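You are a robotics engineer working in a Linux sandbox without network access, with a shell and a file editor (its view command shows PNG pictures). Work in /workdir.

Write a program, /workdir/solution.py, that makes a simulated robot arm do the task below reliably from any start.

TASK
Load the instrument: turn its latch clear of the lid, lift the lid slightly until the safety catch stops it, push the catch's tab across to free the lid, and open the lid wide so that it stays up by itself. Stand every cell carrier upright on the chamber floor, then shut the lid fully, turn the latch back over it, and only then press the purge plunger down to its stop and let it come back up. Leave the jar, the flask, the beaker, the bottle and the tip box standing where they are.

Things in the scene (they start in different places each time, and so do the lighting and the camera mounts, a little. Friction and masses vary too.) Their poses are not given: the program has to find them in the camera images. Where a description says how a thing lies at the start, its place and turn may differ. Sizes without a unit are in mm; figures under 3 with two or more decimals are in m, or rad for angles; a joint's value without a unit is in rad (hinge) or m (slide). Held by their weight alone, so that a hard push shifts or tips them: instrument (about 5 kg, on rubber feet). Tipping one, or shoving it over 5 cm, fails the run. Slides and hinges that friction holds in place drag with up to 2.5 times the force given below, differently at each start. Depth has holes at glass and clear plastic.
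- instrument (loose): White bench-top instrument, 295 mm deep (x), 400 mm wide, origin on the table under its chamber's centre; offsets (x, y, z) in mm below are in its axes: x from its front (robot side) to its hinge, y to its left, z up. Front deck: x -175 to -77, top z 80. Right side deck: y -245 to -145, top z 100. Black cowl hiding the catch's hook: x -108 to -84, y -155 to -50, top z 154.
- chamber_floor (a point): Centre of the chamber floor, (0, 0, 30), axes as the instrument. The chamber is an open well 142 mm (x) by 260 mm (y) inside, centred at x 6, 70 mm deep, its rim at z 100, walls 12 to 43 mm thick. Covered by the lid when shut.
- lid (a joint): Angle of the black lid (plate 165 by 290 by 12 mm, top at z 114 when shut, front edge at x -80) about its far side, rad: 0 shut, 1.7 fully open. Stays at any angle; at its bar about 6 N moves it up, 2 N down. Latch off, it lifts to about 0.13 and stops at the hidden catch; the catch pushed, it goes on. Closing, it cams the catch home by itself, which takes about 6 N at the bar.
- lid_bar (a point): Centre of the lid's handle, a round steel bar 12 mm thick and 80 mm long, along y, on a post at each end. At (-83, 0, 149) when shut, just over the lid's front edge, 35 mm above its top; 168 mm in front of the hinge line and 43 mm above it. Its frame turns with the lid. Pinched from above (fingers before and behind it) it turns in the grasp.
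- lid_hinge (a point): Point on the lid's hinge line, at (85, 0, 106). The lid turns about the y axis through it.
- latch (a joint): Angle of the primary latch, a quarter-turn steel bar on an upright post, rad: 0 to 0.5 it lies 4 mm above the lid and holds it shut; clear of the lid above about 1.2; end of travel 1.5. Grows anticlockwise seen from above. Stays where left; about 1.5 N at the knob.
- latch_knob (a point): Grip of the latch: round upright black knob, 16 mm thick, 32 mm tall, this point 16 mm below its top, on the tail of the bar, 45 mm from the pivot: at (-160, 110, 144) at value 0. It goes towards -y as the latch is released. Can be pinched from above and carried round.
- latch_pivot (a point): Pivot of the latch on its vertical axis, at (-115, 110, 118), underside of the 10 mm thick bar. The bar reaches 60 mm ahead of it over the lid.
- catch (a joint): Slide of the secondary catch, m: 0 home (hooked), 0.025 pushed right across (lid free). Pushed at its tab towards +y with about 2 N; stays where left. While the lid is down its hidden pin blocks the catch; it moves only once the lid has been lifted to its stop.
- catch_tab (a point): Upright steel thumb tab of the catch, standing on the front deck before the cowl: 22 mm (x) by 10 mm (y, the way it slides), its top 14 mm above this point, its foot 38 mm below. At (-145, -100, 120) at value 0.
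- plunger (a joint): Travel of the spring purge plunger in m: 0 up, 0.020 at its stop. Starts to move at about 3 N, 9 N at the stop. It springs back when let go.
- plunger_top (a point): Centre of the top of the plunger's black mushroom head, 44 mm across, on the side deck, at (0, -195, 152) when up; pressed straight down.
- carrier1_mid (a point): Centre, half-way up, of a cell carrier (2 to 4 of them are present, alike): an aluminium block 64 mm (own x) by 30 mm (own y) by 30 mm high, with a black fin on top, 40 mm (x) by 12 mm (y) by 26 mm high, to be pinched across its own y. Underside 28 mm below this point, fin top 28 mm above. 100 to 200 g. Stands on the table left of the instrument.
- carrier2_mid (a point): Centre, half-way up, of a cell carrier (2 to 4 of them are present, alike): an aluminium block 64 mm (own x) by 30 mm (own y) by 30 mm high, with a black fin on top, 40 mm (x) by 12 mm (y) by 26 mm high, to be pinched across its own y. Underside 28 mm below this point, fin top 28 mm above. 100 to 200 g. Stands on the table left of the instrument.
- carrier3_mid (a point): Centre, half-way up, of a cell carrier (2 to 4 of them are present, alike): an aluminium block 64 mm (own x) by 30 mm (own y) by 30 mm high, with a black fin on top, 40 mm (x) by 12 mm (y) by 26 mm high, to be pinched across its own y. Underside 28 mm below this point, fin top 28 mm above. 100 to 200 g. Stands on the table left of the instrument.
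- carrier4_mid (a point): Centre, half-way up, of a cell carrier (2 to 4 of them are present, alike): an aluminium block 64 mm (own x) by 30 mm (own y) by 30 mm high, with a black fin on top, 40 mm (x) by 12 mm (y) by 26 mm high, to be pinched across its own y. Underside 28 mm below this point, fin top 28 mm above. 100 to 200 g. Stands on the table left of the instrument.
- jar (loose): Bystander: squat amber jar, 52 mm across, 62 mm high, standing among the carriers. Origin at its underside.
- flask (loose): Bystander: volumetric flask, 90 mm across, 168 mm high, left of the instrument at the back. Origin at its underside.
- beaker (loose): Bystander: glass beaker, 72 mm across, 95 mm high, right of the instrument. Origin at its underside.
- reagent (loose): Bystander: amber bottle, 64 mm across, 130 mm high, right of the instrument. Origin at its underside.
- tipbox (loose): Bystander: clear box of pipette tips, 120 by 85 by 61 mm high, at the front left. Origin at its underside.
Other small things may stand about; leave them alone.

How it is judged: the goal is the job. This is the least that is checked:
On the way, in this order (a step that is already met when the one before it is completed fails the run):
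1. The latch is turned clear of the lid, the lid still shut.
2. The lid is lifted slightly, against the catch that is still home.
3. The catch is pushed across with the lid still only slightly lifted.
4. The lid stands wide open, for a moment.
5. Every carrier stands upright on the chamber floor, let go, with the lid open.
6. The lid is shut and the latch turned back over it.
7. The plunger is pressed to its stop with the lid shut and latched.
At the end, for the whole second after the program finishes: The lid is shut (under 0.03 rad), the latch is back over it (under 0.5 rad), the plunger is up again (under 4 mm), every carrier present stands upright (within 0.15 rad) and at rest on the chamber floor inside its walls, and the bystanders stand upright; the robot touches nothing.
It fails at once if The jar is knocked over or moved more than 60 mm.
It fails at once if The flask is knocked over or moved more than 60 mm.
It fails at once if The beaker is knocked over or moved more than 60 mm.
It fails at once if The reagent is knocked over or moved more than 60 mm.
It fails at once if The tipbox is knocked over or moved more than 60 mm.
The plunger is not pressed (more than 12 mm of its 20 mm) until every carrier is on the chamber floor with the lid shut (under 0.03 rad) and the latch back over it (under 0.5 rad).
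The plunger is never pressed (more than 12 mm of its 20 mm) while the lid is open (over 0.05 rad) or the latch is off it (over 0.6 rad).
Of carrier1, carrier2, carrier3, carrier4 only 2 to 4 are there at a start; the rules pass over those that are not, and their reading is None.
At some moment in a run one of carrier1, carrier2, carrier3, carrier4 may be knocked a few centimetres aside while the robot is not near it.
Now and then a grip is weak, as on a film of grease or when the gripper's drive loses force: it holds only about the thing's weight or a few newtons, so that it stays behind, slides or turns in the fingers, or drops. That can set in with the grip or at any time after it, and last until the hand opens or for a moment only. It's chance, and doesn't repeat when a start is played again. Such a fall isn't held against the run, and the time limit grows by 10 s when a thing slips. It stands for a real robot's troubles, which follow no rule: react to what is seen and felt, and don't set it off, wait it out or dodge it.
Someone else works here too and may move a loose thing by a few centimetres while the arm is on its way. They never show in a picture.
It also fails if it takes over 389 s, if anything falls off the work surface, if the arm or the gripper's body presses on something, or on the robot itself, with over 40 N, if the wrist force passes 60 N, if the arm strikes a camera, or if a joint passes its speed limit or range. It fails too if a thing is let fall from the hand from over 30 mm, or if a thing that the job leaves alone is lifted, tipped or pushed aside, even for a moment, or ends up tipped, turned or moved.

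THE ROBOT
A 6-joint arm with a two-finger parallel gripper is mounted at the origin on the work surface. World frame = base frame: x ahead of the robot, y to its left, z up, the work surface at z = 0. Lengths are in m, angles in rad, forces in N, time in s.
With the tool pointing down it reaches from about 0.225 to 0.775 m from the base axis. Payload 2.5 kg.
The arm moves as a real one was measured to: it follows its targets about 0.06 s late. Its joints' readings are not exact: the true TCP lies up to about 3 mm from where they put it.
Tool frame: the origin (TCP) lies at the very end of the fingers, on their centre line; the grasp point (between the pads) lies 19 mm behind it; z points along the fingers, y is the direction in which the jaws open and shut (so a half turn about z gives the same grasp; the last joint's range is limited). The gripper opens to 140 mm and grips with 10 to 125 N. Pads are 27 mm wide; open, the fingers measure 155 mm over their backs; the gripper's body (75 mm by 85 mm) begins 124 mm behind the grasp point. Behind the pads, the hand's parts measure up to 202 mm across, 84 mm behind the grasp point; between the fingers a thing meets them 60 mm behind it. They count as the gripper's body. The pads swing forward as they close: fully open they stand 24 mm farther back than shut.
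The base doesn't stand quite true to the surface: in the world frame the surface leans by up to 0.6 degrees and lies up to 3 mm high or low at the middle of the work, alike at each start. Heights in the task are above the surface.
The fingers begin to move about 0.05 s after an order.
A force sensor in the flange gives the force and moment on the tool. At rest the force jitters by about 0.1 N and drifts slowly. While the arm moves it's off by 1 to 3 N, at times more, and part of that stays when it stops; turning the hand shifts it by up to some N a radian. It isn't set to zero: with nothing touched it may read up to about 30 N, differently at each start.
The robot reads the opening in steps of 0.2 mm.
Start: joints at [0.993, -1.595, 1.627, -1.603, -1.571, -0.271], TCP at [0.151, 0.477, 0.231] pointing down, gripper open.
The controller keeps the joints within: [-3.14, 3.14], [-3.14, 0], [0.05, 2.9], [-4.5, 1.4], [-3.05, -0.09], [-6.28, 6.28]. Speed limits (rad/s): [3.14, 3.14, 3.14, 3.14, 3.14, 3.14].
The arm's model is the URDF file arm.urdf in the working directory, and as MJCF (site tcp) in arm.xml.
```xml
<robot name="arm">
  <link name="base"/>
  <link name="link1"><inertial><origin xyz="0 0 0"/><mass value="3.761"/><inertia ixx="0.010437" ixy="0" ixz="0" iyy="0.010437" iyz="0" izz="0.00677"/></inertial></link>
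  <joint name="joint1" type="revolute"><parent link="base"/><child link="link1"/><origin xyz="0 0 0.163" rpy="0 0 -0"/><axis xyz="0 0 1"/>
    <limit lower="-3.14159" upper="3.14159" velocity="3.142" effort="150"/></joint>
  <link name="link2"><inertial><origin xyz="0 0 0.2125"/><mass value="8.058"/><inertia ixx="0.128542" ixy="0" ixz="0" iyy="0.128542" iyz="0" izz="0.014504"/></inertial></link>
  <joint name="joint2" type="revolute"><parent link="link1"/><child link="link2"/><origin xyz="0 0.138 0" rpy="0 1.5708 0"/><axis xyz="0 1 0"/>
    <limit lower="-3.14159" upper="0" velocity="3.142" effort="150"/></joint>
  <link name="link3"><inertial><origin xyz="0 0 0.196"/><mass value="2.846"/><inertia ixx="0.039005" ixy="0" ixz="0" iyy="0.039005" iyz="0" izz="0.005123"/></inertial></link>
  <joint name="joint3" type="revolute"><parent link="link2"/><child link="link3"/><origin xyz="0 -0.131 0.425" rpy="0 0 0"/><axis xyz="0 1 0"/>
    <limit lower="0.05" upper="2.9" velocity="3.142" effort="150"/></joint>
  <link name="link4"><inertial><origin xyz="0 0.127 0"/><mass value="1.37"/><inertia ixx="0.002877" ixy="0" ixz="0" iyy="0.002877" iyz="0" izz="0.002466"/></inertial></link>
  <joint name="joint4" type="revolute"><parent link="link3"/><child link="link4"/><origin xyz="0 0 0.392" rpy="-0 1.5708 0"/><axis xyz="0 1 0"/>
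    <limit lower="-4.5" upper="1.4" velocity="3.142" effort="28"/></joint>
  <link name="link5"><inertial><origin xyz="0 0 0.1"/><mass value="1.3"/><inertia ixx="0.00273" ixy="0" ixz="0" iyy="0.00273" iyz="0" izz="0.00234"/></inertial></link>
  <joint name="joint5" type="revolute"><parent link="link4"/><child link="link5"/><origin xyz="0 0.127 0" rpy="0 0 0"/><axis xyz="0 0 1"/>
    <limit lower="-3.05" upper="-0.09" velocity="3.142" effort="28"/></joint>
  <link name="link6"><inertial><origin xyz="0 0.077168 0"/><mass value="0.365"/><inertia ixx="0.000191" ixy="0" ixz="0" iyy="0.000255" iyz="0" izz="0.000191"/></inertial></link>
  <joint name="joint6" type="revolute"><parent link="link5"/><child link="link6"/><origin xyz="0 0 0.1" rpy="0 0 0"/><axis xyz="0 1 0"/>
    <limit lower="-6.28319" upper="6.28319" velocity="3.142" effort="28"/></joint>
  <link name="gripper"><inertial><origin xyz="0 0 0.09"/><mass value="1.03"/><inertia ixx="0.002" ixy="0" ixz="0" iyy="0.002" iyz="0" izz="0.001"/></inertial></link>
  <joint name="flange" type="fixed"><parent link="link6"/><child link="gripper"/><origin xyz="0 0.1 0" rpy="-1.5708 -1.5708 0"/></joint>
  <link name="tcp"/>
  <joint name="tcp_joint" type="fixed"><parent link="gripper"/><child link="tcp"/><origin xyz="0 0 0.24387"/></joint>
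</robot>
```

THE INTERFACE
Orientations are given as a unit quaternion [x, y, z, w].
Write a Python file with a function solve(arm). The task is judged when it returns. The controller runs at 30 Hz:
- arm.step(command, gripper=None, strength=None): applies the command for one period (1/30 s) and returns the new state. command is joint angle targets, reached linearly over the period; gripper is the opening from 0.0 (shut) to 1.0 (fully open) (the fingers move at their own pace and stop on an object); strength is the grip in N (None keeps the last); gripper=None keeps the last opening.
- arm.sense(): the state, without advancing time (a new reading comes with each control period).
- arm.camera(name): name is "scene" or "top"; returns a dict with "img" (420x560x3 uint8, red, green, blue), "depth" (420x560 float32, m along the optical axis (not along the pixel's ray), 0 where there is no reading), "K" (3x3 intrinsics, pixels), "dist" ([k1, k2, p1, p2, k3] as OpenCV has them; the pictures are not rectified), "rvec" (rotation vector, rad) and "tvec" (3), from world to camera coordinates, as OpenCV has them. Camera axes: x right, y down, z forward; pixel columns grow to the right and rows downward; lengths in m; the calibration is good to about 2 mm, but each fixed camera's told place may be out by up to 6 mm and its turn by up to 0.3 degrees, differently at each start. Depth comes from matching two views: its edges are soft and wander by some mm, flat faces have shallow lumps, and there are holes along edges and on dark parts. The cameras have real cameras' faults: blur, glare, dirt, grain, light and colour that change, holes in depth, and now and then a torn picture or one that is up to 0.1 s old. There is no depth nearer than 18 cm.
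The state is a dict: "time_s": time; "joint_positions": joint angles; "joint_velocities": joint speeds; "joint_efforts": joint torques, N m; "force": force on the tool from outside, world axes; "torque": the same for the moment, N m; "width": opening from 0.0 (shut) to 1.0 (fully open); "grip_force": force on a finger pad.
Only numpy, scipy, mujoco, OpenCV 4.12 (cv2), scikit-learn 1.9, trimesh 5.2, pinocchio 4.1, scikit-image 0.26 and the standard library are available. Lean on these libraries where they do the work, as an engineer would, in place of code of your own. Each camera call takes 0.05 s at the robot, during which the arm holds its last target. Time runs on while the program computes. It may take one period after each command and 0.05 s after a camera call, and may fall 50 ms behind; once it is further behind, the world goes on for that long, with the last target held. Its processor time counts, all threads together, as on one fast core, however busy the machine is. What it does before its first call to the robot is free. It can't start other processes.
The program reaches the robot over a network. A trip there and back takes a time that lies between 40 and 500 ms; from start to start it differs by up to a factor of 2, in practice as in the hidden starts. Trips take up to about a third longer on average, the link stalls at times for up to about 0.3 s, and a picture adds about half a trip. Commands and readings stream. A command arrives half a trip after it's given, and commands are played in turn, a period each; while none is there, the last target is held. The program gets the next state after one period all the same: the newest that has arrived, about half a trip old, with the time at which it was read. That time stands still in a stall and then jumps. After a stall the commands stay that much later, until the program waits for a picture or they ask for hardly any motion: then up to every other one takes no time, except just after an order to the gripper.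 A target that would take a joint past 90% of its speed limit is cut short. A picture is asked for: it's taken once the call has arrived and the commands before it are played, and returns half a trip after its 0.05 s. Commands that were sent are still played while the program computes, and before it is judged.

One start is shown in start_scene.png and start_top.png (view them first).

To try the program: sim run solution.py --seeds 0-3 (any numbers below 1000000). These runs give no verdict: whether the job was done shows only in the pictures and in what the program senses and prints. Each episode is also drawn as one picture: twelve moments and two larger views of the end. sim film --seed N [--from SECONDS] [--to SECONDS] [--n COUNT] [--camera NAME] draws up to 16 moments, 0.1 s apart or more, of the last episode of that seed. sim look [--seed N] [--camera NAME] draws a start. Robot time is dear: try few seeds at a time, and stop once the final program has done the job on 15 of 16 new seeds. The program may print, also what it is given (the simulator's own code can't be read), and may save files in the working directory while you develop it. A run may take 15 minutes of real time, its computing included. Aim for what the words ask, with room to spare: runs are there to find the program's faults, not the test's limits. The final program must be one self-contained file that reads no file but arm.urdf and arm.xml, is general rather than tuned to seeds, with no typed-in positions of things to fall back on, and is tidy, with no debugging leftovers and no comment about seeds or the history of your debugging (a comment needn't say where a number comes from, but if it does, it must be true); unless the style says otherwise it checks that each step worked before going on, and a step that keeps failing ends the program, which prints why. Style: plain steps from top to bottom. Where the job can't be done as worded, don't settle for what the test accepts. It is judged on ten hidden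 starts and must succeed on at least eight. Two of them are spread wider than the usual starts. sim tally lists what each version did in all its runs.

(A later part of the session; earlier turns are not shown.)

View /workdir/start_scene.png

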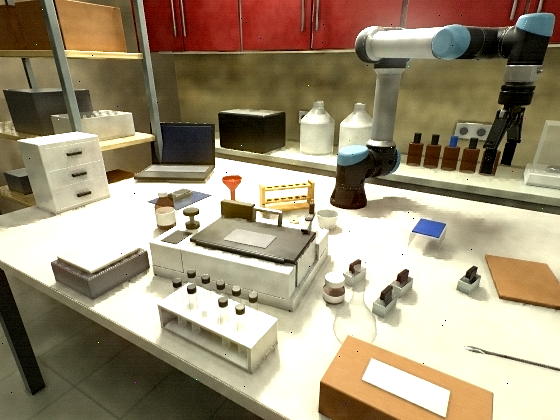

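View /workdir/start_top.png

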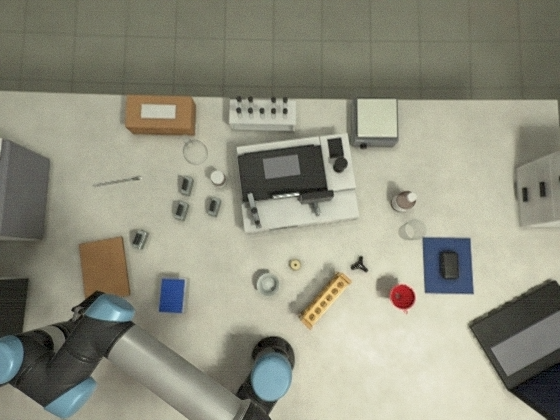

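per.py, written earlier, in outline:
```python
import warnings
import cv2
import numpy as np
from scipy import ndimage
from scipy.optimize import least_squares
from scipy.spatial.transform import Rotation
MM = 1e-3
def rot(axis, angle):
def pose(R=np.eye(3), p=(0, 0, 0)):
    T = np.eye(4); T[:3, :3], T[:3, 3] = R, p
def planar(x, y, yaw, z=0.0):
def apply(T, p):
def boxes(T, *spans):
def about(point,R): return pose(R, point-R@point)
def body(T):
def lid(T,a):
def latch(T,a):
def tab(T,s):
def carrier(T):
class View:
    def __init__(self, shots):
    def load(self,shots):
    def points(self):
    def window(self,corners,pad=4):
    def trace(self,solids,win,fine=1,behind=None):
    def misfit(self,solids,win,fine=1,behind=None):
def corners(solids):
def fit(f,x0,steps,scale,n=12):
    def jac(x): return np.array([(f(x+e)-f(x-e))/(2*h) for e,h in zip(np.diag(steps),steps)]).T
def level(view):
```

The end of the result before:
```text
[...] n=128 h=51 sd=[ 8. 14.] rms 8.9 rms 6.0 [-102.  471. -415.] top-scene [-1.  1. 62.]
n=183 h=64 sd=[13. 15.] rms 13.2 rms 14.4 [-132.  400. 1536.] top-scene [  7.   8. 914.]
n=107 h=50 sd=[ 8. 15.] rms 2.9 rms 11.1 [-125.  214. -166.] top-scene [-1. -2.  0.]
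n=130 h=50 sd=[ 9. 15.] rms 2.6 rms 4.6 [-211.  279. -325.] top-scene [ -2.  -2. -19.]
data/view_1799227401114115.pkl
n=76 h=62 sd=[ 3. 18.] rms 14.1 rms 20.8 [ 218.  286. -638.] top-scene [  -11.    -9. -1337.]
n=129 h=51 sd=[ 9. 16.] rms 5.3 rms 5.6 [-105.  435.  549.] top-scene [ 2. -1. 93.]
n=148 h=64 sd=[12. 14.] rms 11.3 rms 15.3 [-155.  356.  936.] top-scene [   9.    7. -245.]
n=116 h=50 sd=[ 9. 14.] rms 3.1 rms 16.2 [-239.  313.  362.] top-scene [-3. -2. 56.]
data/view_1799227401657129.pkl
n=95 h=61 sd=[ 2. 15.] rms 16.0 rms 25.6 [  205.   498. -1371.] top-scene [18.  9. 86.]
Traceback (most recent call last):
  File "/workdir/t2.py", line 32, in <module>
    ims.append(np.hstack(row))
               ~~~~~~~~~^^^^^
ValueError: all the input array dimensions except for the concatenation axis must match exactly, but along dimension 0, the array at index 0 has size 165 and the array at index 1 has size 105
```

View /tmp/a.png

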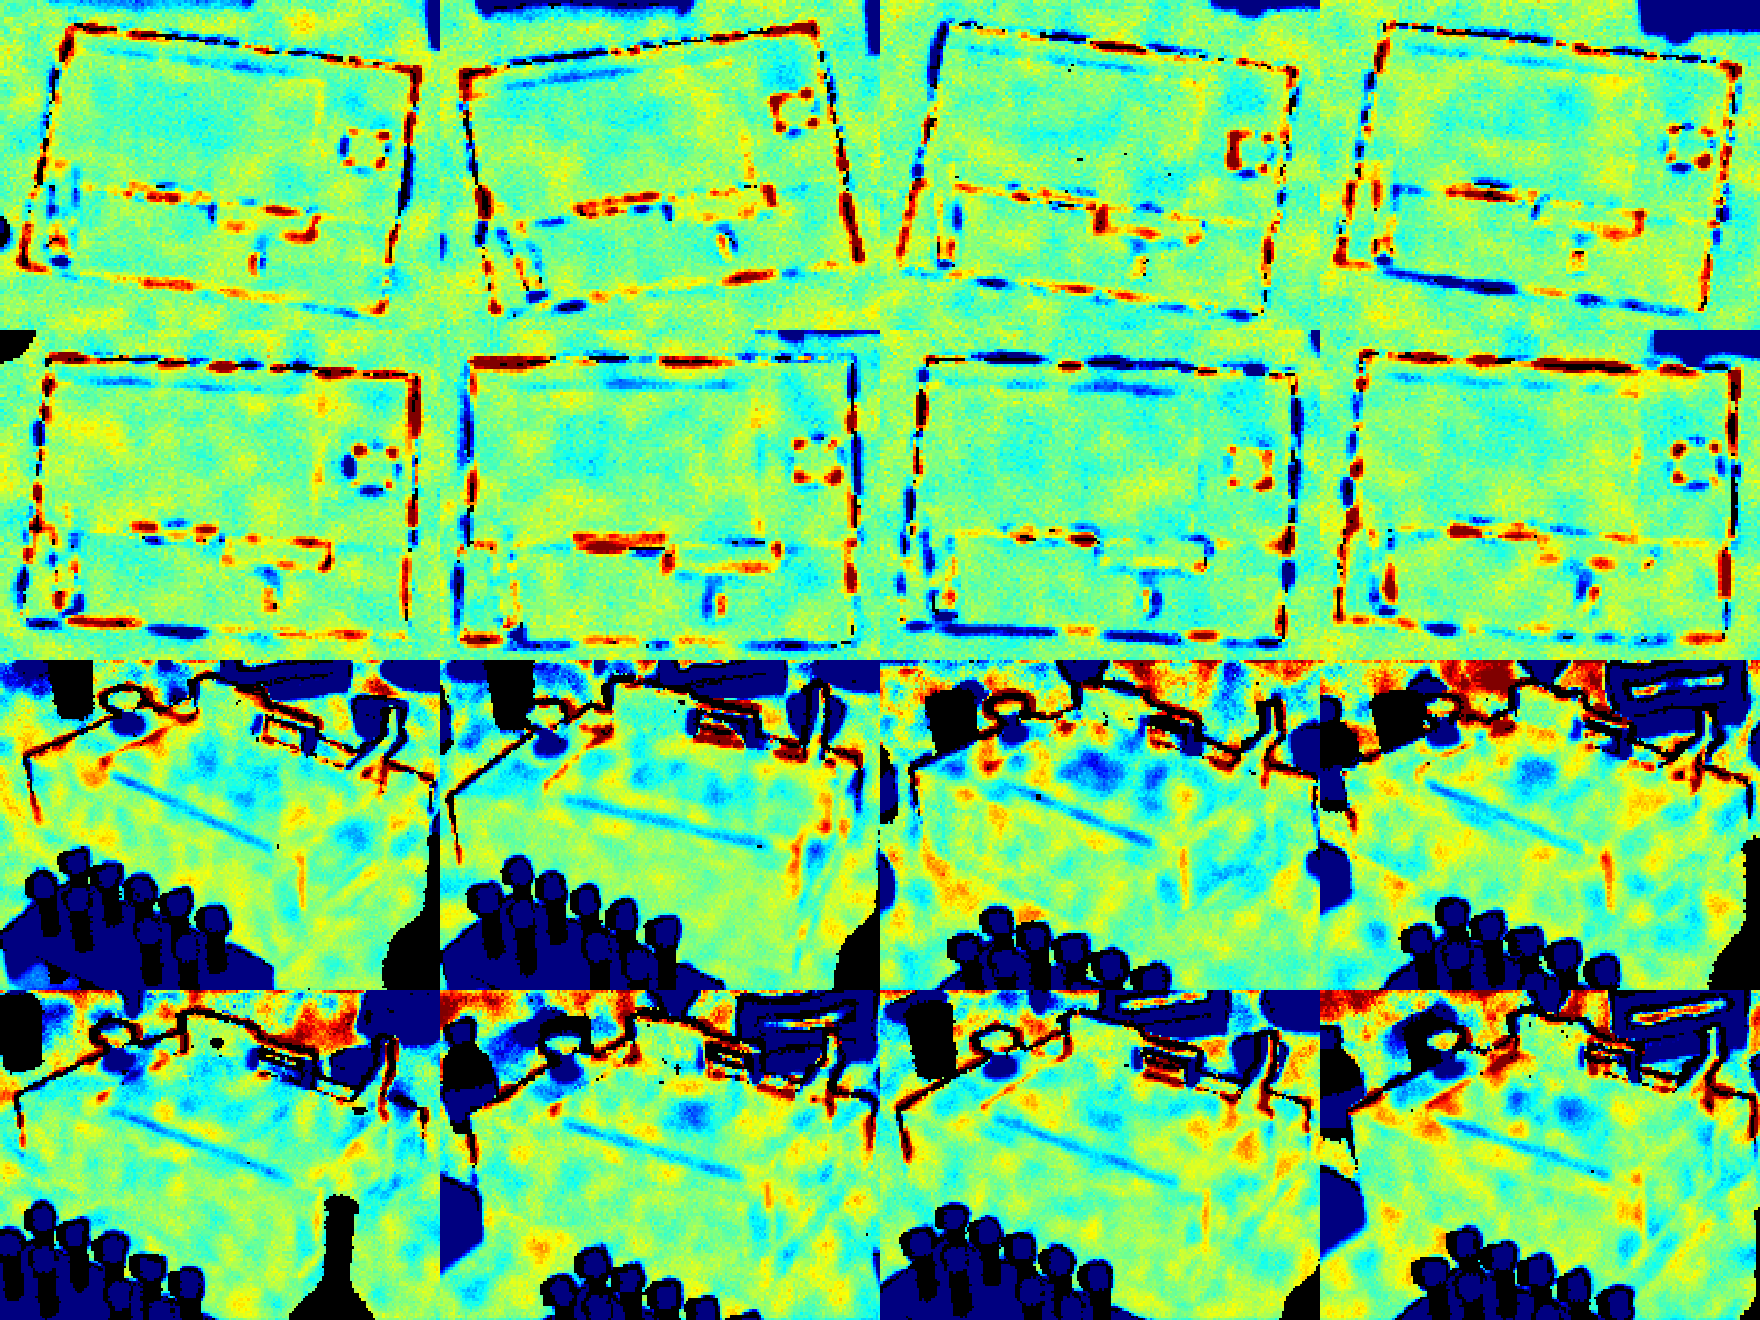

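```bash
cd /workdir; cat > e1_tail.py <<'E'

import mujoco, pickle, time
class Robot:
    def __init__(s,arm):
        s.m=mujoco.MjModel.from_xml_path('arm.xml'); s.d=mujoco.MjData(s.m); s.arm=arm
        s.st=arm.sense(); s.q=s.st['joint_positions'].copy(); s.W=np.eye(4); s.log=[]; s.tag=''
    def fk(s,q):
        s.d.qpos[:]=q; mujoco.mj_kinematics(s.m,s.d)
        return pose(s.d.site_xmat[0].reshape(3,3),s.d.site_xpos[0])
    def ik(s,T,q):
        T=s.W@T; q=q.copy(); J=np.zeros((6,6))
        for _ in range(30):
            C=s.fk(q); e=np.r_[T[:3,3]-C[:3,3],cv2.Rodrigues(T[:3,:3]@C[:3,:3].T)[0].ravel()]
            if abs(e).max()<2e-5: return q
            mujoco.mj_comPos(s.m,s.d); mujoco.mj_jacSite(s.m,s.d,J[:3],J[3:],0)
            q+=np.clip(np.linalg.solve(J,e),-.3,.3)
        raise RuntimeError('ik')
    def T(s,q=None): return np.linalg.inv(s.W)@s.fk(s.q if q is None else q)
    def step(s,q=None,g=None,f=None):
        if q is not None: s.q=q
        s.st=s.arm.step(s.q,g,f)
        s.log.append((s.tag,s.st['time_s'],s.T()[:3,3],s.T(s.st['joint_positions'])[:3,3],s.F(),s.st['width']*140,s.st['grip_force']))
    def F(s): return s.st['force']@s.W[:3,:3]
    def wait(s,t):
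        for _ in range(int(t*30)): s.step()
    def move(s,p,R=None,v=.2,stop=None):
        A=s.T(); R=A[:3,:3] if R is None else R; p=np.array(p)*MM
        rv=Rotation.from_matrix(R@A[:3,:3].T).as_rotvec()
        n=int(30*max(np.linalg.norm(p-A[:3,3])/v,np.linalg.norm(rv)/1.,.3)*(1 if stop else 1.5))
        for i in range(1,n+1):
            u=i/n; u=u if stop else u*u*(3-2*u)
            s.step(s.ik(pose(Rotation.from_rotvec(rv*u).as_matrix()@A[:3,:3],A[:3,3]+u*(p-A[:3,3])),s.q))
            if stop and stop(): return True
def down(j): 
    y=np.array([np.cos(j),np.sin(j),0]); z=np.array([0,0,-1.]); return np.c_[np.cross(y,z),y,z]
def setup(arm):
    V={c:View([arm.camera(c) for _ in range(3)]) for c in ('top','scene')}; W={}
    for c,v in V.items():
        W[c]=level(v); v.T=np.linalg.inv(W[c])@v.T
    T0=rough(V['top'])
    for c,v in V.items():
        def model(x):
            T=planar(x[0],x[1],x[2]); return body(T)+lid(T,0)+latch(T,.15)+tab(T,0)
        x0=[*T0[:2,3],np.arctan2(T0[1,0],T0[0,0])]
        win=v.window(corners(model(x0)),6); ok=np.isfinite(v.depth[win])
        x,cost=fit(lambda x:v.misfit(model(x),win)[ok],x0,[.002,.002,.01],.008)
        v.T=np.linalg.inv(planar(*x))@v.T; W[c]=W[c]@planar(*x)
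    r=Robot(arm)
    r.W=pose(Rotation.from_matrix([w[:3,:3] for w in W.values()]).mean().as_matrix(),np.mean([w[:3,3] for w in W.values()],0))
    return r,V
E
cat > e1_main.py <<'E'
def solve(arm):
    r,V=setup(arm); print(r.T().round(3),r.W.round(3)); pics=[]
    try:
        R=down(0) if r.T()[0,1]>0 else down(np.pi)
        p=r.T()[:3,3]*1000; r.move([p[0],p[1],280])
        Rs=down(np.pi/2) if r.T()[1,1]>0 else down(-np.pi/2)
        r.move([0,400,250],Rs)
        for g in (140,70,40,20,0):
            r.tag=f'g{g}'; r.step(g=g/140,f=10); r.wait(1.2); pics.append((g,r.T(),[arm.camera('scene') for _ in range(2)]))
        r.tag='go'; r.move([-140,20,250],R); r.move([-140,20,96],v=.1); r.wait(.5); F0=r.F()
        r.tag='z'; r.move([-140,20,65],v=.003,stop=lambda:abs(r.F()-F0).max()>8); r.wait(1)
        r.tag='up'; r.move([-140,20,200],v=.1); r.step(g=45/140); r.move([-83+4,5,200]); r.move([-83+4,5,135],v=.05); r.wait(.5)
        r.tag='bar+4'; r.step(g=0,f=10); r.wait(2); r.step(g=45/140); r.wait(.7)
        r.move([-83-4,5,135],v=.05); r.wait(.5)
        r.tag='bar-4'; r.step(g=0,f=10); r.wait(2); r.step(g=45/140); r.wait(.7)
        r.tag='up'; r.move([-87,5,200],v=.1); r.move([-148,-100+4,200],Rs); r.move([-148,-96,115],v=.05); r.wait(.5)
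        r.tag='tab+4'; r.step(g=0,f=10); r.wait(2); r.step(g=45/140); r.wait(.7)
        r.move([-148,-104,115],v=.05); r.wait(.5)
        r.tag='tab-4'; r.step(g=0,f=10); r.wait(2); r.step(g=45/140); r.wait(.7)
        r.tag='up'; r.move([-148,-104,200],v=.1)
    finally:
        pickle.dump((r.log,pics,V['scene'].T),open('data/e1.pkl','wb'))
E
cat per.py e1_tail.py e1_main.py > e1.py; time sim run e1.py --seeds 2 --film
cat > lg.py <<'E'
import pickle,sys,numpy as np
np.set_printoptions(suppress=True,precision=1,linewidth=200)
L=pickle.load(open(sys.argv[1],'rb'))[0]; k=int(sys.argv[2])
for i,l in enumerate(L):
    if i%k==0 and (len(sys.argv)<4 or l[0] in sys.argv[3:]): print(l[0],'%.2f'%l[1],l[2]*1000,l[3]*1000,l[4],'%.1f %.1f'%l[5:7])
E
python lg.py data/e1.pkl 4 g70 g0 bar+4 bar-4 tab+4 tab-4; python lg.py data/e1.pkl 3 z | tail -32
```

```text
seed 2: ran (54.03 s, 0.25 s of it while the program computed)
  peaks (forces smoothed over 0.04 s; joint_speed as a share of its limit): {'wrist_N': 28.81, 'joint_speed': 0.36}
  printed:
    [[ 0.182  0.983  0.005 -0.49 ]
     [ 0.983 -0.182 -0.008  0.513]
     [-0.007  0.007 -1.     0.229]
     [ 0.     0.     0.     1.   ]] [[ 0.992  0.123  0.004  0.573]
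     [-0.123  0.992 -0.009 -0.091]
     [-0.005  0.008  1.    -0.005]
     [ 0.     0.     0.     1.   ]]
seed 2 drawn, picture: /workdir/pics/film_13_2.png
1 run
g70 7.95 [ -0. 400. 250.] [ -0. 400. 250.] [ -2.5  -7.6 -21.7] 140.0 0.0
g70 8.09 [ -0. 400. 250.] [ -0. 400. 250.] [ -2.6  -7.6 -21.7] 140.0 0.0
g70 8.22 [ -0. 400. 250.] [ -0. 400. 250.] [ -2.5  -7.8 -22.1] 115.6 0.0
g70 8.34 [ -0. 400. 250.] [ -0. 400. 250.] [ -2.6  -7.7 -22. ] 86.4 0.0
g70 8.49 [ -0. 400. 250.] [ -0. 400. 250.] [ -2.4  -7.7 -21.8] 69.9 0.0
g70 8.62 [ -0. 400. 250.] [ -0. 400. 250.] [ -2.5  -7.8 -21.8] 69.9 0.0
g70 8.75 [ -0. 400. 250.] [ -0. 400. 250.] [ -2.6  -7.7 -21.8] 69.9 0.0
g70 8.88 [ -0. 400. 250.] [ -0. 400. 250.] [ -2.3  -7.8 -21.9] 69.9 0.0
g70 9.03 [ -0. 400. 250.] [ -0. 400. 250.] [ -2.6  -7.8 -21.8] 69.9 0.0
g0 13.53 [ -0. 400. 250.] [ -0. 400. 250.] [ -2.5  -7.8 -21.9] 20.0 0.0
g0 13.67 [ -0. 400. 250.] [ -0. 400. 250.] [ -2.3  -7.9 -21.7] 17.6 0.0
g0 13.80 [ -0. 400. 250.] [ -0. 400. 250.] [ -2.4  -7.9 -21.8] 0.0 0.0
g0 13.93 [ -0. 400. 250.] [ -0. 400. 250.] [ -2.2  -8.  -22. ] 0.0 0.0
g0 14.07 [ -0. 400. 250.] [ -0. 400. 250.] [ -2.3  -7.9 -21.7] 0.0 0.0
g0 14.21 [ -0. 400. 250.] [ -0. 400. 250.] [ -2.4  -8.  -21.9] 0.0 0.0
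g0 14.34 [ -0. 400. 250.] [ -0. 400. 250.] [ -2.3  -7.7 -22. ] 0.0 0.0
g0 14.47 [ -0. 400. 250.] [ -0. 400. 250.] [ -2.3  -7.9 -21.8] 0.0 0.0
g0 14.60 [ -0. 400. 250.] [ -0. 400. 250.] [ -2.2  -7.9 -21.9] 0.0 0.0
bar+4 32.12 [-79.   5. 135.] [-79.   5. 135.] [ -0.1  -5.2 -21.5] 45.0 0.0
bar+4 32.26 [-79.   5. 135.] [-79.   5. 135.] [  0.   -5.1 -21.4] 44.2 0.0
bar+4 32.38 [-79.   5. 135.] [-80.1   5.  134.8] [-20.2  -3.9  -6. ] 20.4 9.6
bar+4 32.48 [-79.   5. 135.] [-80.5   5.  134.9] [-19.   -4.8  -8.2] 19.6 9.4
bar+4 32.66 [-79.   5. 135.] [-80.6   5.  134.9] [-18.9  -4.9  -8.3] 19.4 9.5
bar+4 32.79 [-79.   5. 135.] [-80.6   5.  134.9] [-19.   -4.9  -8.5] 19.4 9.5
bar+4 32.92 [-79.   5. 135.] [-80.6   5.  134.9] [-18.9  -5.   -8.3] 19.4 9.5
bar+4 33.05 [-79.   5. 135.] [-80.6   5.  134.9] [-19.2  -5.   -8.3] 19.4 9.5
bar+4 33.18 [-79.   5. 135.] [-80.6   5.  134.9] [-19.2  -4.8  -8.3] 19.4 9.5
bar+4 33.33 [-79.   5. 135.] [-80.6   5.  134.9] [-19.1  -5.   -8.5] 19.4 9.5
bar+4 33.45 [-79.   5. 135.] [-80.6   5.  134.9] [-18.9  -5.   -8.5] 19.4 9.5
bar+4 33.59 [-79.   5. 135.] [-80.6   5.  134.9] [-19.1  -4.9  -8.6] 19.4 9.5
bar+4 33.73 [-79.   5. 135.] [-80.6   5.  134.9] [-19.1  -5.   -8.4] 19.4 9.5
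bar+4 33.86 [-79.   5. 135.] [-80.6   5.  134.9] [-19.1  -4.9  -8.3] 19.4 9.5
bar+4 33.99 [-79.   5. 135.] [-80.6   5.  134.9] [-19.   -5.   -8.5] 19.4 9.5
bar+4 34.12 [-79.   5. 135.] [-80.6   5.  134.9] [-19.1  -4.9  -8.3] 19.4 9.5
bar+4 34.25 [-79.   5. 135.] [-80.6   5.  134.9] [-19.   -5.   -8.3] 19.4 9.5
bar+4 34.38 [-79.   5. 135.] [-79.    5.  135.1] [ -0.   -5.4 -21.4] 41.7 0.0
bar+4 34.47 [-79.   5. 135.] [-79.   5. 135.] [  0.2  -5.2 -21.6] 45.0 0.0
bar+4 34.65 [-79.   5. 135.] [-79.   5. 135.] [  0.2  -5.4 -21.8] 45.0 0.0
bar+4 34.79 [-79.   5. 135.] [-79.   5. 135.] [ -0.   -5.4 -21.6] 45.0 0.0
bar+4 34.92 [-80.8   5.  135. ] [-79.   5. 135.] [  0.   -5.5 -21.7] 45.0 0.0
bar+4 35.05 [-84.4   5.  135. ] [-79.2   4.9 135. ] [  0.3  -5.5 -21.8] 45.0 0.0
bar+4 35.19 [-86.9   5.  135. ] [-82.   5. 135.] [  0.6  -5.1 -21.5] 45.0 0.0
bar+4 35.33 [-87.   5. 135.] [-85.4   5.  135. ] [  0.7  -5.3 -21.8] 45.0 0.0
bar+4 35.44 [-87.   5. 135.] [-86.9   5.  135. ] [  0.3  -5.6 -21.6] 45.0 0.0
bar+4 35.59 [-87.   5. 135.] [-87.   5. 135.] [  0.4  -5.7 -21.7] 45.0 0.0
bar+4 35.73 [-87.   5. 135.] [-87.   5. 135.] [  0.6  -5.8 -21.8] 45.0 0.0
bar-4 35.86 [-87.   5. 135.] [-87.   5. 135.] [  0.7  -5.8 -21.7] 45.0 0.0
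bar-4 35.99 [-87.   5. 135.] [-87.   5. 135.] [  0.9  -5.5 -21.9] 37.2 0.0
bar-4 36.12 [-87.   5. 135.] [-86.1   5.  135.3] [  5.5  -5.4 -24. ] 11.1 12.2
bar-4 36.25 [-87.   5. 135.] [-86.3   5.  135.2] [  7.5  -5.2 -23.9] 11.1 12.2
bar-4 36.39 [-87.   5. 135.] [-86.3   5.  135.2] [  7.4  -5.2 -24.3] 11.1 12.2
bar-4 36.52 [-87.   5. 135.] [-86.3   5.  135.2] [  7.3  -5.3 -24. ] 11.1 12.2
bar-4 36.66 [-87.   5. 135.] [-86.3   5.  135.2] [  7.3  -5.3 -24.1] 11.1 12.2
bar-4 36.77 [-87.   5. 135.] [-86.3   5.  135.2] [  7.3  -5.3 -24.1] 11.1 12.2
bar-4 36.91 [-87.   5. 135.] [-86.3   5.  135.2] [  7.4  -5.5 -24. ] 11.1 12.2
bar-4 37.06 [-87.   5. 135.] [-86.3   5.  135.2] [  7.3  -5.2 -24.1] 11.1 12.2
bar-4 37.19 [-87.   5. 135.] [-86.3   5.  135.2] [  7.3  -5.4 -23.9] 11.1 12.2
bar-4 37.33 [-87.   5. 135.] [-86.3   5.  135.2] [  7.3  -5.3 -24.1] 11.1 12.2
bar-4 37.46 [-87.   5. 135.] [-86.3   5.  135.2] [  7.3  -5.5 -24. ] 11.1 12.2
bar-4 37.59 [-87.   5. 135.] [-86.3   5.  135.2] [  7.4  -5.4 -24.1] 11.1 12.2
bar-4 37.59 [-87.   5. 135.] [-86.3   5.  135.2] [  7.4  -5.4 -24.1] 11.1 12.2
bar-4 37.86 [-87.   5. 135.] [-86.3   5.  135.2] [  7.3  -5.4 -24.1] 11.1 12.2
bar-4 37.98 [-87.   5. 135.] [-86.3   5.  135.2] [  7.4  -5.3 -23.9] 11.1 12.2
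bar-4 38.12 [-87.   5. 135.] [-87.   5. 135.] [  0.4  -5.8 -21.8] 31.3 0.0
bar-4 38.26 [-87.   5. 135.] [-87.   5. 135.] [  0.7  -5.7 -21.9] 45.0 0.0
bar-4 38.37 [-87.   5. 135.] [-87.   5. 135.] [  0.5  -5.6 -21.9] 45.0 0.0
tab+4 44.92 [-148.  -96.  115.] [-148.  -96.  115.] [ -2.6  -7.1 -21.1] 45.0 0.0
tab+4 45.06 [-148.  -96.  115.] [-148.  -96.  115.] [ -2.5  -7.1 -21.4] 44.2 0.0
tab+4 45.19 [-148.  -96.  115.] [-148.   -96.6  115.1] [ -3.  -27.8 -22.6] 12.9 10.0
tab+4 45.33 [-148.  -96.  115.] [-148.1  -97.2  115.2] [ -3.7 -16.2 -21.9] 9.5 13.4
tab+4 45.46 [-148.  -96.  115.] [-148.1  -97.2  115.2] [ -3.5 -16.  -21.7] 9.5 13.3
tab+4 45.49 [-148.  -96.  115.] [-148.1  -97.2  115.2] [ -3.4 -16.2 -21.9] 9.5 13.3
tab+4 45.73 [-148.  -96.  115.] [-148.1  -97.2  115.2] [ -3.5 -16.4 -22.1] 9.5 13.3
tab+4 45.86 [-148.  -96.  115.] [-148.1  -97.2  115.2] [ -3.5 -16.2 -22. ] 9.5 13.3
tab+4 45.99 [-148.  -96.  115.] [-148.1  -97.2  115.2] [ -3.4 -16.3 -21.8] 9.5 13.3
tab+4 46.12 [-148.  -96.  115.] [-148.1  -97.2  115.2] [ -3.6 -16.2 -21.9] 9.5 13.3
tab+4 46.26 [-148.  -96.  115.] [-148.1  -97.2  115.2] [ -3.5 -16.5 -21.8] 9.5 13.3
tab+4 46.39 [-148.  -96.  115.] [-148.1  -97.2  115.2] [ -3.5 -16.4 -21.8] 9.5 13.3
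tab+4 46.52 [-148.  -96.  115.] [-148.1  -97.2  115.2] [ -3.5 -16.1 -22.1] 9.5 13.3
tab+4 46.65 [-148.  -96.  115.] [-148.1  -97.2  115.2] [ -3.5 -16.2 -21.9] 9.5 13.3
tab+4 46.77 [-148.  -96.  115.] [-148.1  -97.2  115.2] [ -3.5 -16.2 -21.9] 9.5 13.3
tab+4 46.92 [-148.  -96.  115.] [-148.1  -97.2  115.2] [ -3.5 -16.4 -21.9] 9.5 13.3
tab+4 47.06 [-148.  -96.  115.] [-148.1  -97.2  115.2] [ -3.5 -16.1 -21.8] 9.5 13.3
tab+4 47.18 [-148.  -96.  115.] [-148.   -96.1  115. ] [ -2.7  -7.5 -22.2] 33.7 0.0
tab+4 47.32 [-148.  -96.  115.] [-148.  -96.  115.] [ -2.9  -7.7 -21.8] 45.0 0.0
tab+4 47.46 [-148.  -96.  115.] [-148.  -96.  115.] [ -2.9  -7.7 -21.7] 45.0 0.0
tab+4 47.59 [-148.  -96.  115.] [-148.  -96.  115.] [ -2.9  -7.9 -21.9] 45.0 0.0
tab+4 47.72 [-148.   -97.8  115. ] [-148.  -96.  115.] [ -2.8  -7.7 -21.7] 45.0 0.0
tab+4 47.85 [-148.  -101.4  115. ] [-148.   -96.2  115. ] [ -2.6  -7.3 -21.6] 45.0 0.0
tab+4 47.98 [-148.  -103.9  115. ] [-148.   -98.3  115. ] [ -2.2  -7.2 -21.7] 45.0 0.0
tab+4 48.12 [-148. -104.  115.] [-148.  -102.2  115. ] [ -2.   -7.7 -21.5] 45.0 0.0
tab+4 48.26 [-148. -104.  115.] [-148. -104.  115.] [ -2.3  -7.3 -22. ] 45.0 0.0
tab+4 48.39 [-148. -104.  115.] [-148. -104.  115.] [ -2.4  -7.2 -22.1] 45.0 0.0
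tab+4 48.52 [-148. -104.  115.] [-148. -104.  115.] [ -2.1  -7.1 -21.7] 45.0 0.0
tab-4 48.66 [-148. -104.  115.] [-148. -104.  115.] [ -2.3  -7.2 -22. ] 45.0 0.0
tab-4 48.78 [-148. -104.  115.] [-148. -104.  115.] [ -2.5  -7.1 -21.9] 39.1 0.0
tab-4 48.91 [-148. -104.  115.] [-148.  -102.3  114.8] [ -4.9  13.1 -10.6] 13.0 9.6
tab-4 49.06 [-148. -104.  115.] [-147.7 -102.4  115. ] [ -2.    5.8 -15.6] 9.5 11.6
tab-4 49.19 [-148. -104.  115.] [-147.7 -102.4  115. ] [ -2.2   6.  -15.6] 9.5 11.6
tab-4 49.31 [-148. -104.  115.] [-147.7 -102.4  115. ] [ -1.9   6.2 -15.5] 9.5 11.6
tab-4 49.46 [-148. -104.  115.] [-147.7 -102.4  115. ] [ -2.1   6.  -15.5] 9.5 11.6
tab-4 49.59 [-148. -104.  115.] [-147.7 -102.4  115. ] [ -2.1   6.  -15.6] 9.5 11.6
tab-4 49.73 [-148. -104.  115.] [-147.7 -102.4  115. ] [ -2.1   6.  -15.8] 9.5 11.6
tab-4 49.86 [-148. -104.  115.] [-147.7 -102.4  115. ] [ -2.1   6.  -15.6] 9.5 11.6
tab-4 49.99 [-148. -104.  115.] [-147.7 -102.4  115. ] [ -2.3   6.1 -15.5] 9.5 11.6
tab-4 50.12 [-148. -104.  115.] [-147.7 -102.4  115. ] [ -2.1   5.9 -15.7] 9.5 11.6
tab-4 50.25 [-148. -104.  115.] [-147.7 -102.4  115. ] [ -2.2   5.8 -15.8] 9.5 11.6
tab-4 50.38 [-148. -104.  115.] [-147.7 -102.4  115. ] [ -2.2   6.1 -15.7] 9.5 11.6
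tab-4 50.52 [-148. -104.  115.] [-147.7 -102.4  115. ] [ -2.    6.1 -15.8] 9.5 11.6
tab-4 50.66 [-148. -104.  115.] [-147.7 -102.4  115. ] [ -2.1   6.1 -15.6] 9.5 11.6
tab-4 50.79 [-148. -104.  115.] [-147.7 -102.4  115. ] [ -1.5   3.5 -18.1] 10.3 4.3
tab-4 50.92 [-148. -104.  115.] [-148.  -103.9  115. ] [ -2.6  -7.1 -21.6] 40.1 0.0
tab-4 51.06 [-148. -104.  115.] [-148. -104.  115.] [ -2.6  -7.  -21.9] 45.0 0.0
tab-4 51.19 [-148. -104.  115.] [-148. -104.  115.] [ -2.7  -7.  -21.7] 45.0 0.0
z 24.22 [-140.    20.    86.6] [-140.    20.    87.3] [  0.5  -5.2 -20.7] 0.0 0.0
z 24.32 [-140.    20.    86.3] [-140.   20.   87.] [  0.4  -5.3 -20.8] 0.0 0.0
z 24.43 [-140.   20.   86.] [-140.    20.    86.7] [  0.3  -5.5 -20.8] 0.0 0.0
z 24.52 [-140.    20.    85.7] [-140.    20.    86.4] [  0.4  -5.7 -21. ] 0.0 0.0
z 24.61 [-140.    20.    85.4] [-140.    20.    86.2] [  0.6  -5.6 -21. ] 0.0 0.0
z 24.72 [-140.    20.    85.1] [-140.    20.    85.9] [  0.5  -5.8 -21. ] 0.0 0.0
z 24.82 [-140.    20.    84.8] [-140.    20.    85.5] [  0.2  -5.6 -20.9] 0.0 0.0
z 24.93 [-140.    20.    84.5] [-140.    20.    85.2] [  0.5  -5.6 -20.8] 0.0 0.0
z 25.02 [-140.    20.    84.2] [-140.   20.   85.] [  0.5  -5.5 -21. ] 0.0 0.0
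z 25.06 [-140.    20.    83.9] [-140.    20.    84.8] [  0.4  -5.7 -21.2] 0.0 0.0
z 25.22 [-140.    20.    83.6] [-140.    20.    84.4] [  0.6  -5.4 -21.4] 0.0 0.0
z 25.32 [-140.    20.    83.3] [-140.    20.    84.3] [  0.3  -5.6 -21.5] 0.0 0.0
z 25.43 [-140.   20.   83.] [-140.   20.   84.] [  0.3  -5.5 -21.4] 0.0 0.0
z 25.52 [-140.    20.    82.7] [-140.    20.    83.7] [  0.3  -5.5 -20.9] 0.0 0.0
z 25.62 [-140.    20.    82.4] [-140.    20.    83.4] [  0.2  -5.7 -21.2] 0.0 0.0
z 25.72 [-140.    20.    82.1] [-140.    20.    83.1] [  0.4  -5.7 -21. ] 0.0 0.0
z 25.82 [-140.    20.    81.8] [-140.    20.    82.8] [  0.2  -5.6 -21.1] 0.0 0.0
z 25.93 [-140.    20.    81.5] [-140.    20.    82.5] [  0.8  -5.5 -21. ] 0.0 0.0
z 26.02 [-140.    20.    81.2] [-140.    20.    82.2] [  0.6  -5.5 -21. ] 0.0 0.0
z 26.12 [-140.    20.    80.9] [-140.    20.    81.9] [  0.6  -5.8 -21.2] 0.0 0.0
z 26.23 [-140.    20.    80.6] [-140.    20.    81.6] [ -0.7  -5.4 -17.7] 0.0 1.6
z 26.32 [-140.    20.    80.3] [-139.9   20.    81.6] [ -2.9  -4.9 -12.6] 0.0 4.3
z 26.42 [-140.    20.    80.3] [-139.9   20.    81.5] [-5.6 -4.  -6.7] 0.0 7.2
z 26.52 [-140.    20.    80.3] [-139.8   20.    81.4] [-8.3 -3.6 -0.5] 0.0 10.4
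z 26.62 [-140.    20.    80.3] [-139.8   20.    81.3] [-10.9  -3.1   5.4] 0.0 13.3
z 26.72 [-140.    20.    80.3] [-139.8   20.    81.3] [-11.1  -3.3   5. ] 0.0 13.1
z 26.82 [-140.    20.    80.3] [-139.8   20.    81.3] [-11.2  -3.2   4.8] 0.0 13.0
z 26.93 [-140.    20.    80.3] [-139.8   20.    81.3] [-11.1  -3.2   4.9] 0.0 13.0
z 27.02 [-140.    20.    80.3] [-139.8   20.    81.3] [-11.   -3.3   4.7] 0.0 13.0
z 27.12 [-140.    20.    80.3] [-139.8   20.    81.3] [-11.1  -3.2   4.6] 0.0 13.0
z 27.22 [-140.    20.    80.3] [-139.8   20.    81.3] [-11.1  -3.1   4.6] 0.0 13.0
z 27.32 [-140.    20.    80.3] [-139.8   20.    81.3] [-11.2  -3.4   4.8] 0.0 13.0

real	1m18.774s
user	0m0.026s
sys	0m0.015s
```

```bash
cd /workdir; cat > v4.py <<'E'
from per import *
import pickle
L,pics,Tc=pickle.load(open('data/e1.pkl','rb')); o=[]
for g,T,sh in pics:
    v=View(sh); v.T=Tc; P=apply(np.linalg.inv(T),v.points())
    m=(abs(P[...,0])<.05)&(abs(P[...,1])<.13)&(P[...,2]>-.26)&(P[...,2]<.02)
    # project colour onto tool's yz plane
    y,z=np.meshgrid(np.arange(-120,120,.7),np.arange(-260,20,.7)); q=np.stack([0*y,y,z],-1).reshape(-1,3)*MM
    uv=cv2.projectPoints(apply(np.linalg.inv(Tc)@T,q),np.zeros(3),np.zeros(3),v.K,v.dist)[0].reshape(*y.shape,2).astype(np.float32)
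    im=cv2.remap(((sh[0]['img']/255.)**.6*255).astype(np.uint8)[...,::-1].copy(),uv[...,0],uv[...,1],cv2.INTER_CUBIC)
    for a in range(-100,101,50): cv2.line(im,(int((a+120)/.7),0),(int((a+120)/.7),400),(0,255,0),1)
    for a in range(-250,1,50): cv2.line(im,(0,int((a+260)/.7)),(400,int((a+260)/.7)),(0,255,0),1)
    o.append(im)
    print(g,[(z0,int(1000*np.ptp(np.percentile(P[m&(abs(P[...,2]+z0*MM)<.006)][:,1],[1,99]))/2)) for z0 in range(10,240,15) if (m&(abs(P[...,2]+z0*MM)<.006)).sum()>3])
cv2.imwrite('/tmp/a.png',np.hstack(o))
E
python v4.py
```

View /tmp/a.png

View /workdir/pics/film_13_2.png

```text
140 [(10, 79), (25, 81), (40, 78), (55, 78), (70, 82), (85, 87), (100, 96), (115, 95), (130, 88), (145, 80), (160, 73), (175, 67), (190, 64), (205, 33), (220, 32), (235, 32)]
70 [(10, 45), (25, 44), (40, 45), (55, 47), (70, 54), (85, 63), (100, 63), (115, 63), (130, 63), (145, 62), (160, 63), (175, 63), (190, 36), (205, 33), (220, 32), (235, 31)]
40 [(10, 29), (25, 29), (40, 30), (55, 31), (70, 46), (85, 50), (100, 50), (115, 54), (130, 56), (145, 57), (160, 61), (175, 57), (190, 36), (205, 32), (220, 32), (235, 33)]
20 [(10, 16), (25, 17), (40, 19), (55, 21), (70, 34), (85, 41), (100, 43), (115, 47), (130, 51), (145, 50), (160, 59), (175, 48), (190, 36), (205, 33), (220, 32), (235, 32)]
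0 [(10, 7), (25, 6), (40, 10), (55, 10), (70, 25), (85, 32), (100, 35), (115, 39), (130, 47), (145, 54), (160, 58), (175, 43), (190, 36), (205, 33), (220, 32), (235, 32)]
```

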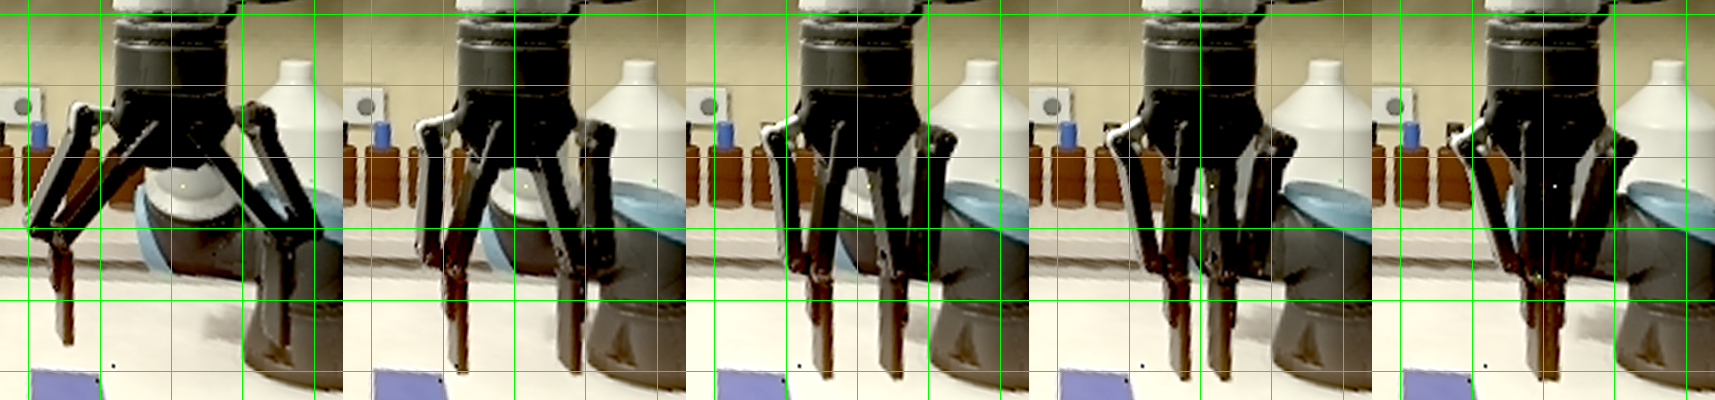

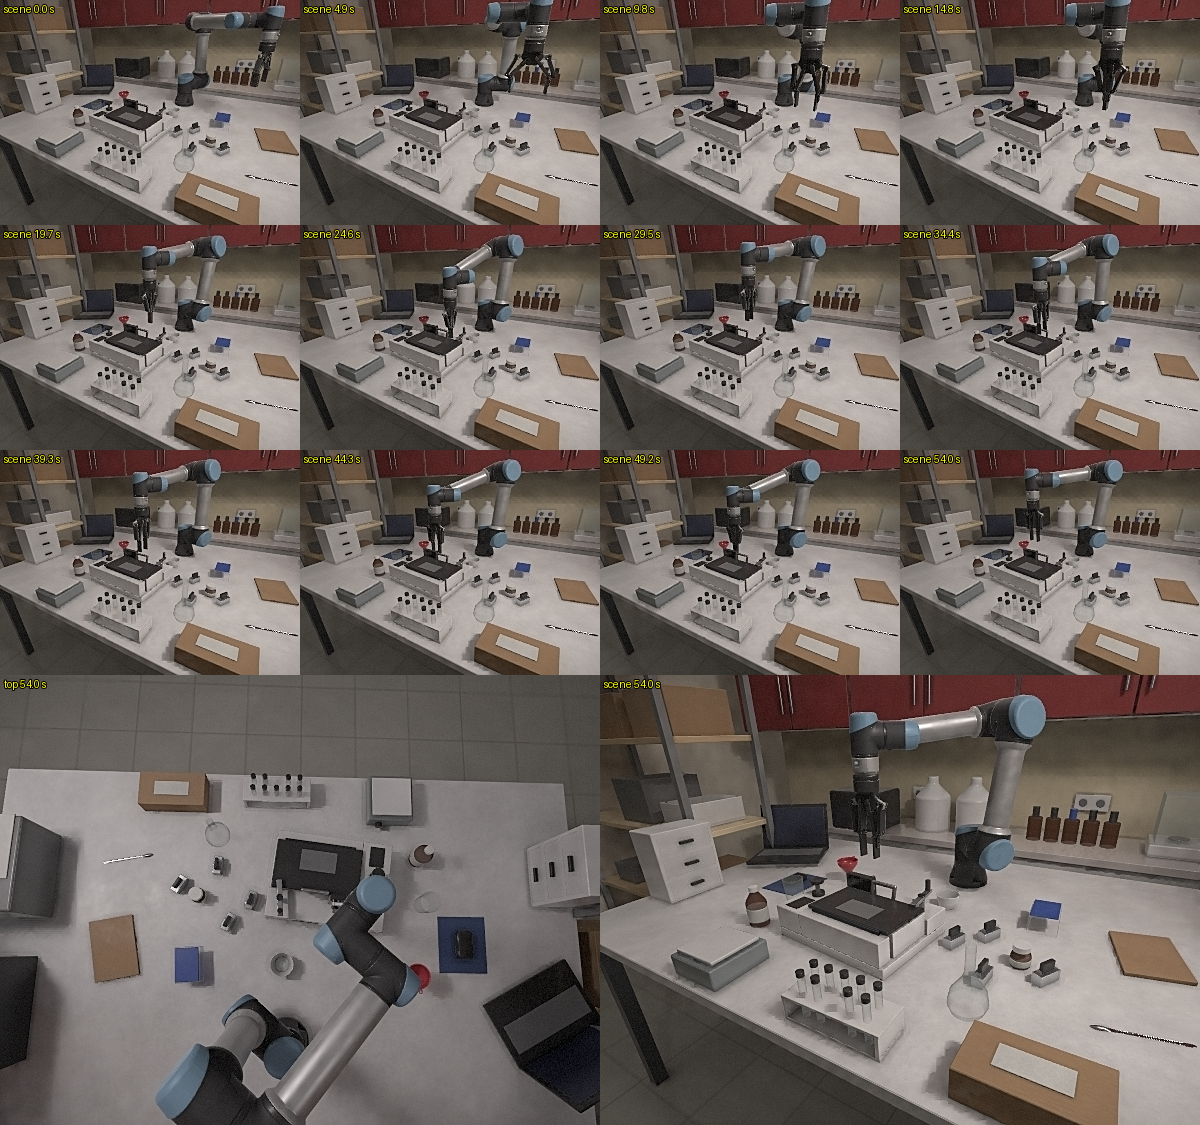

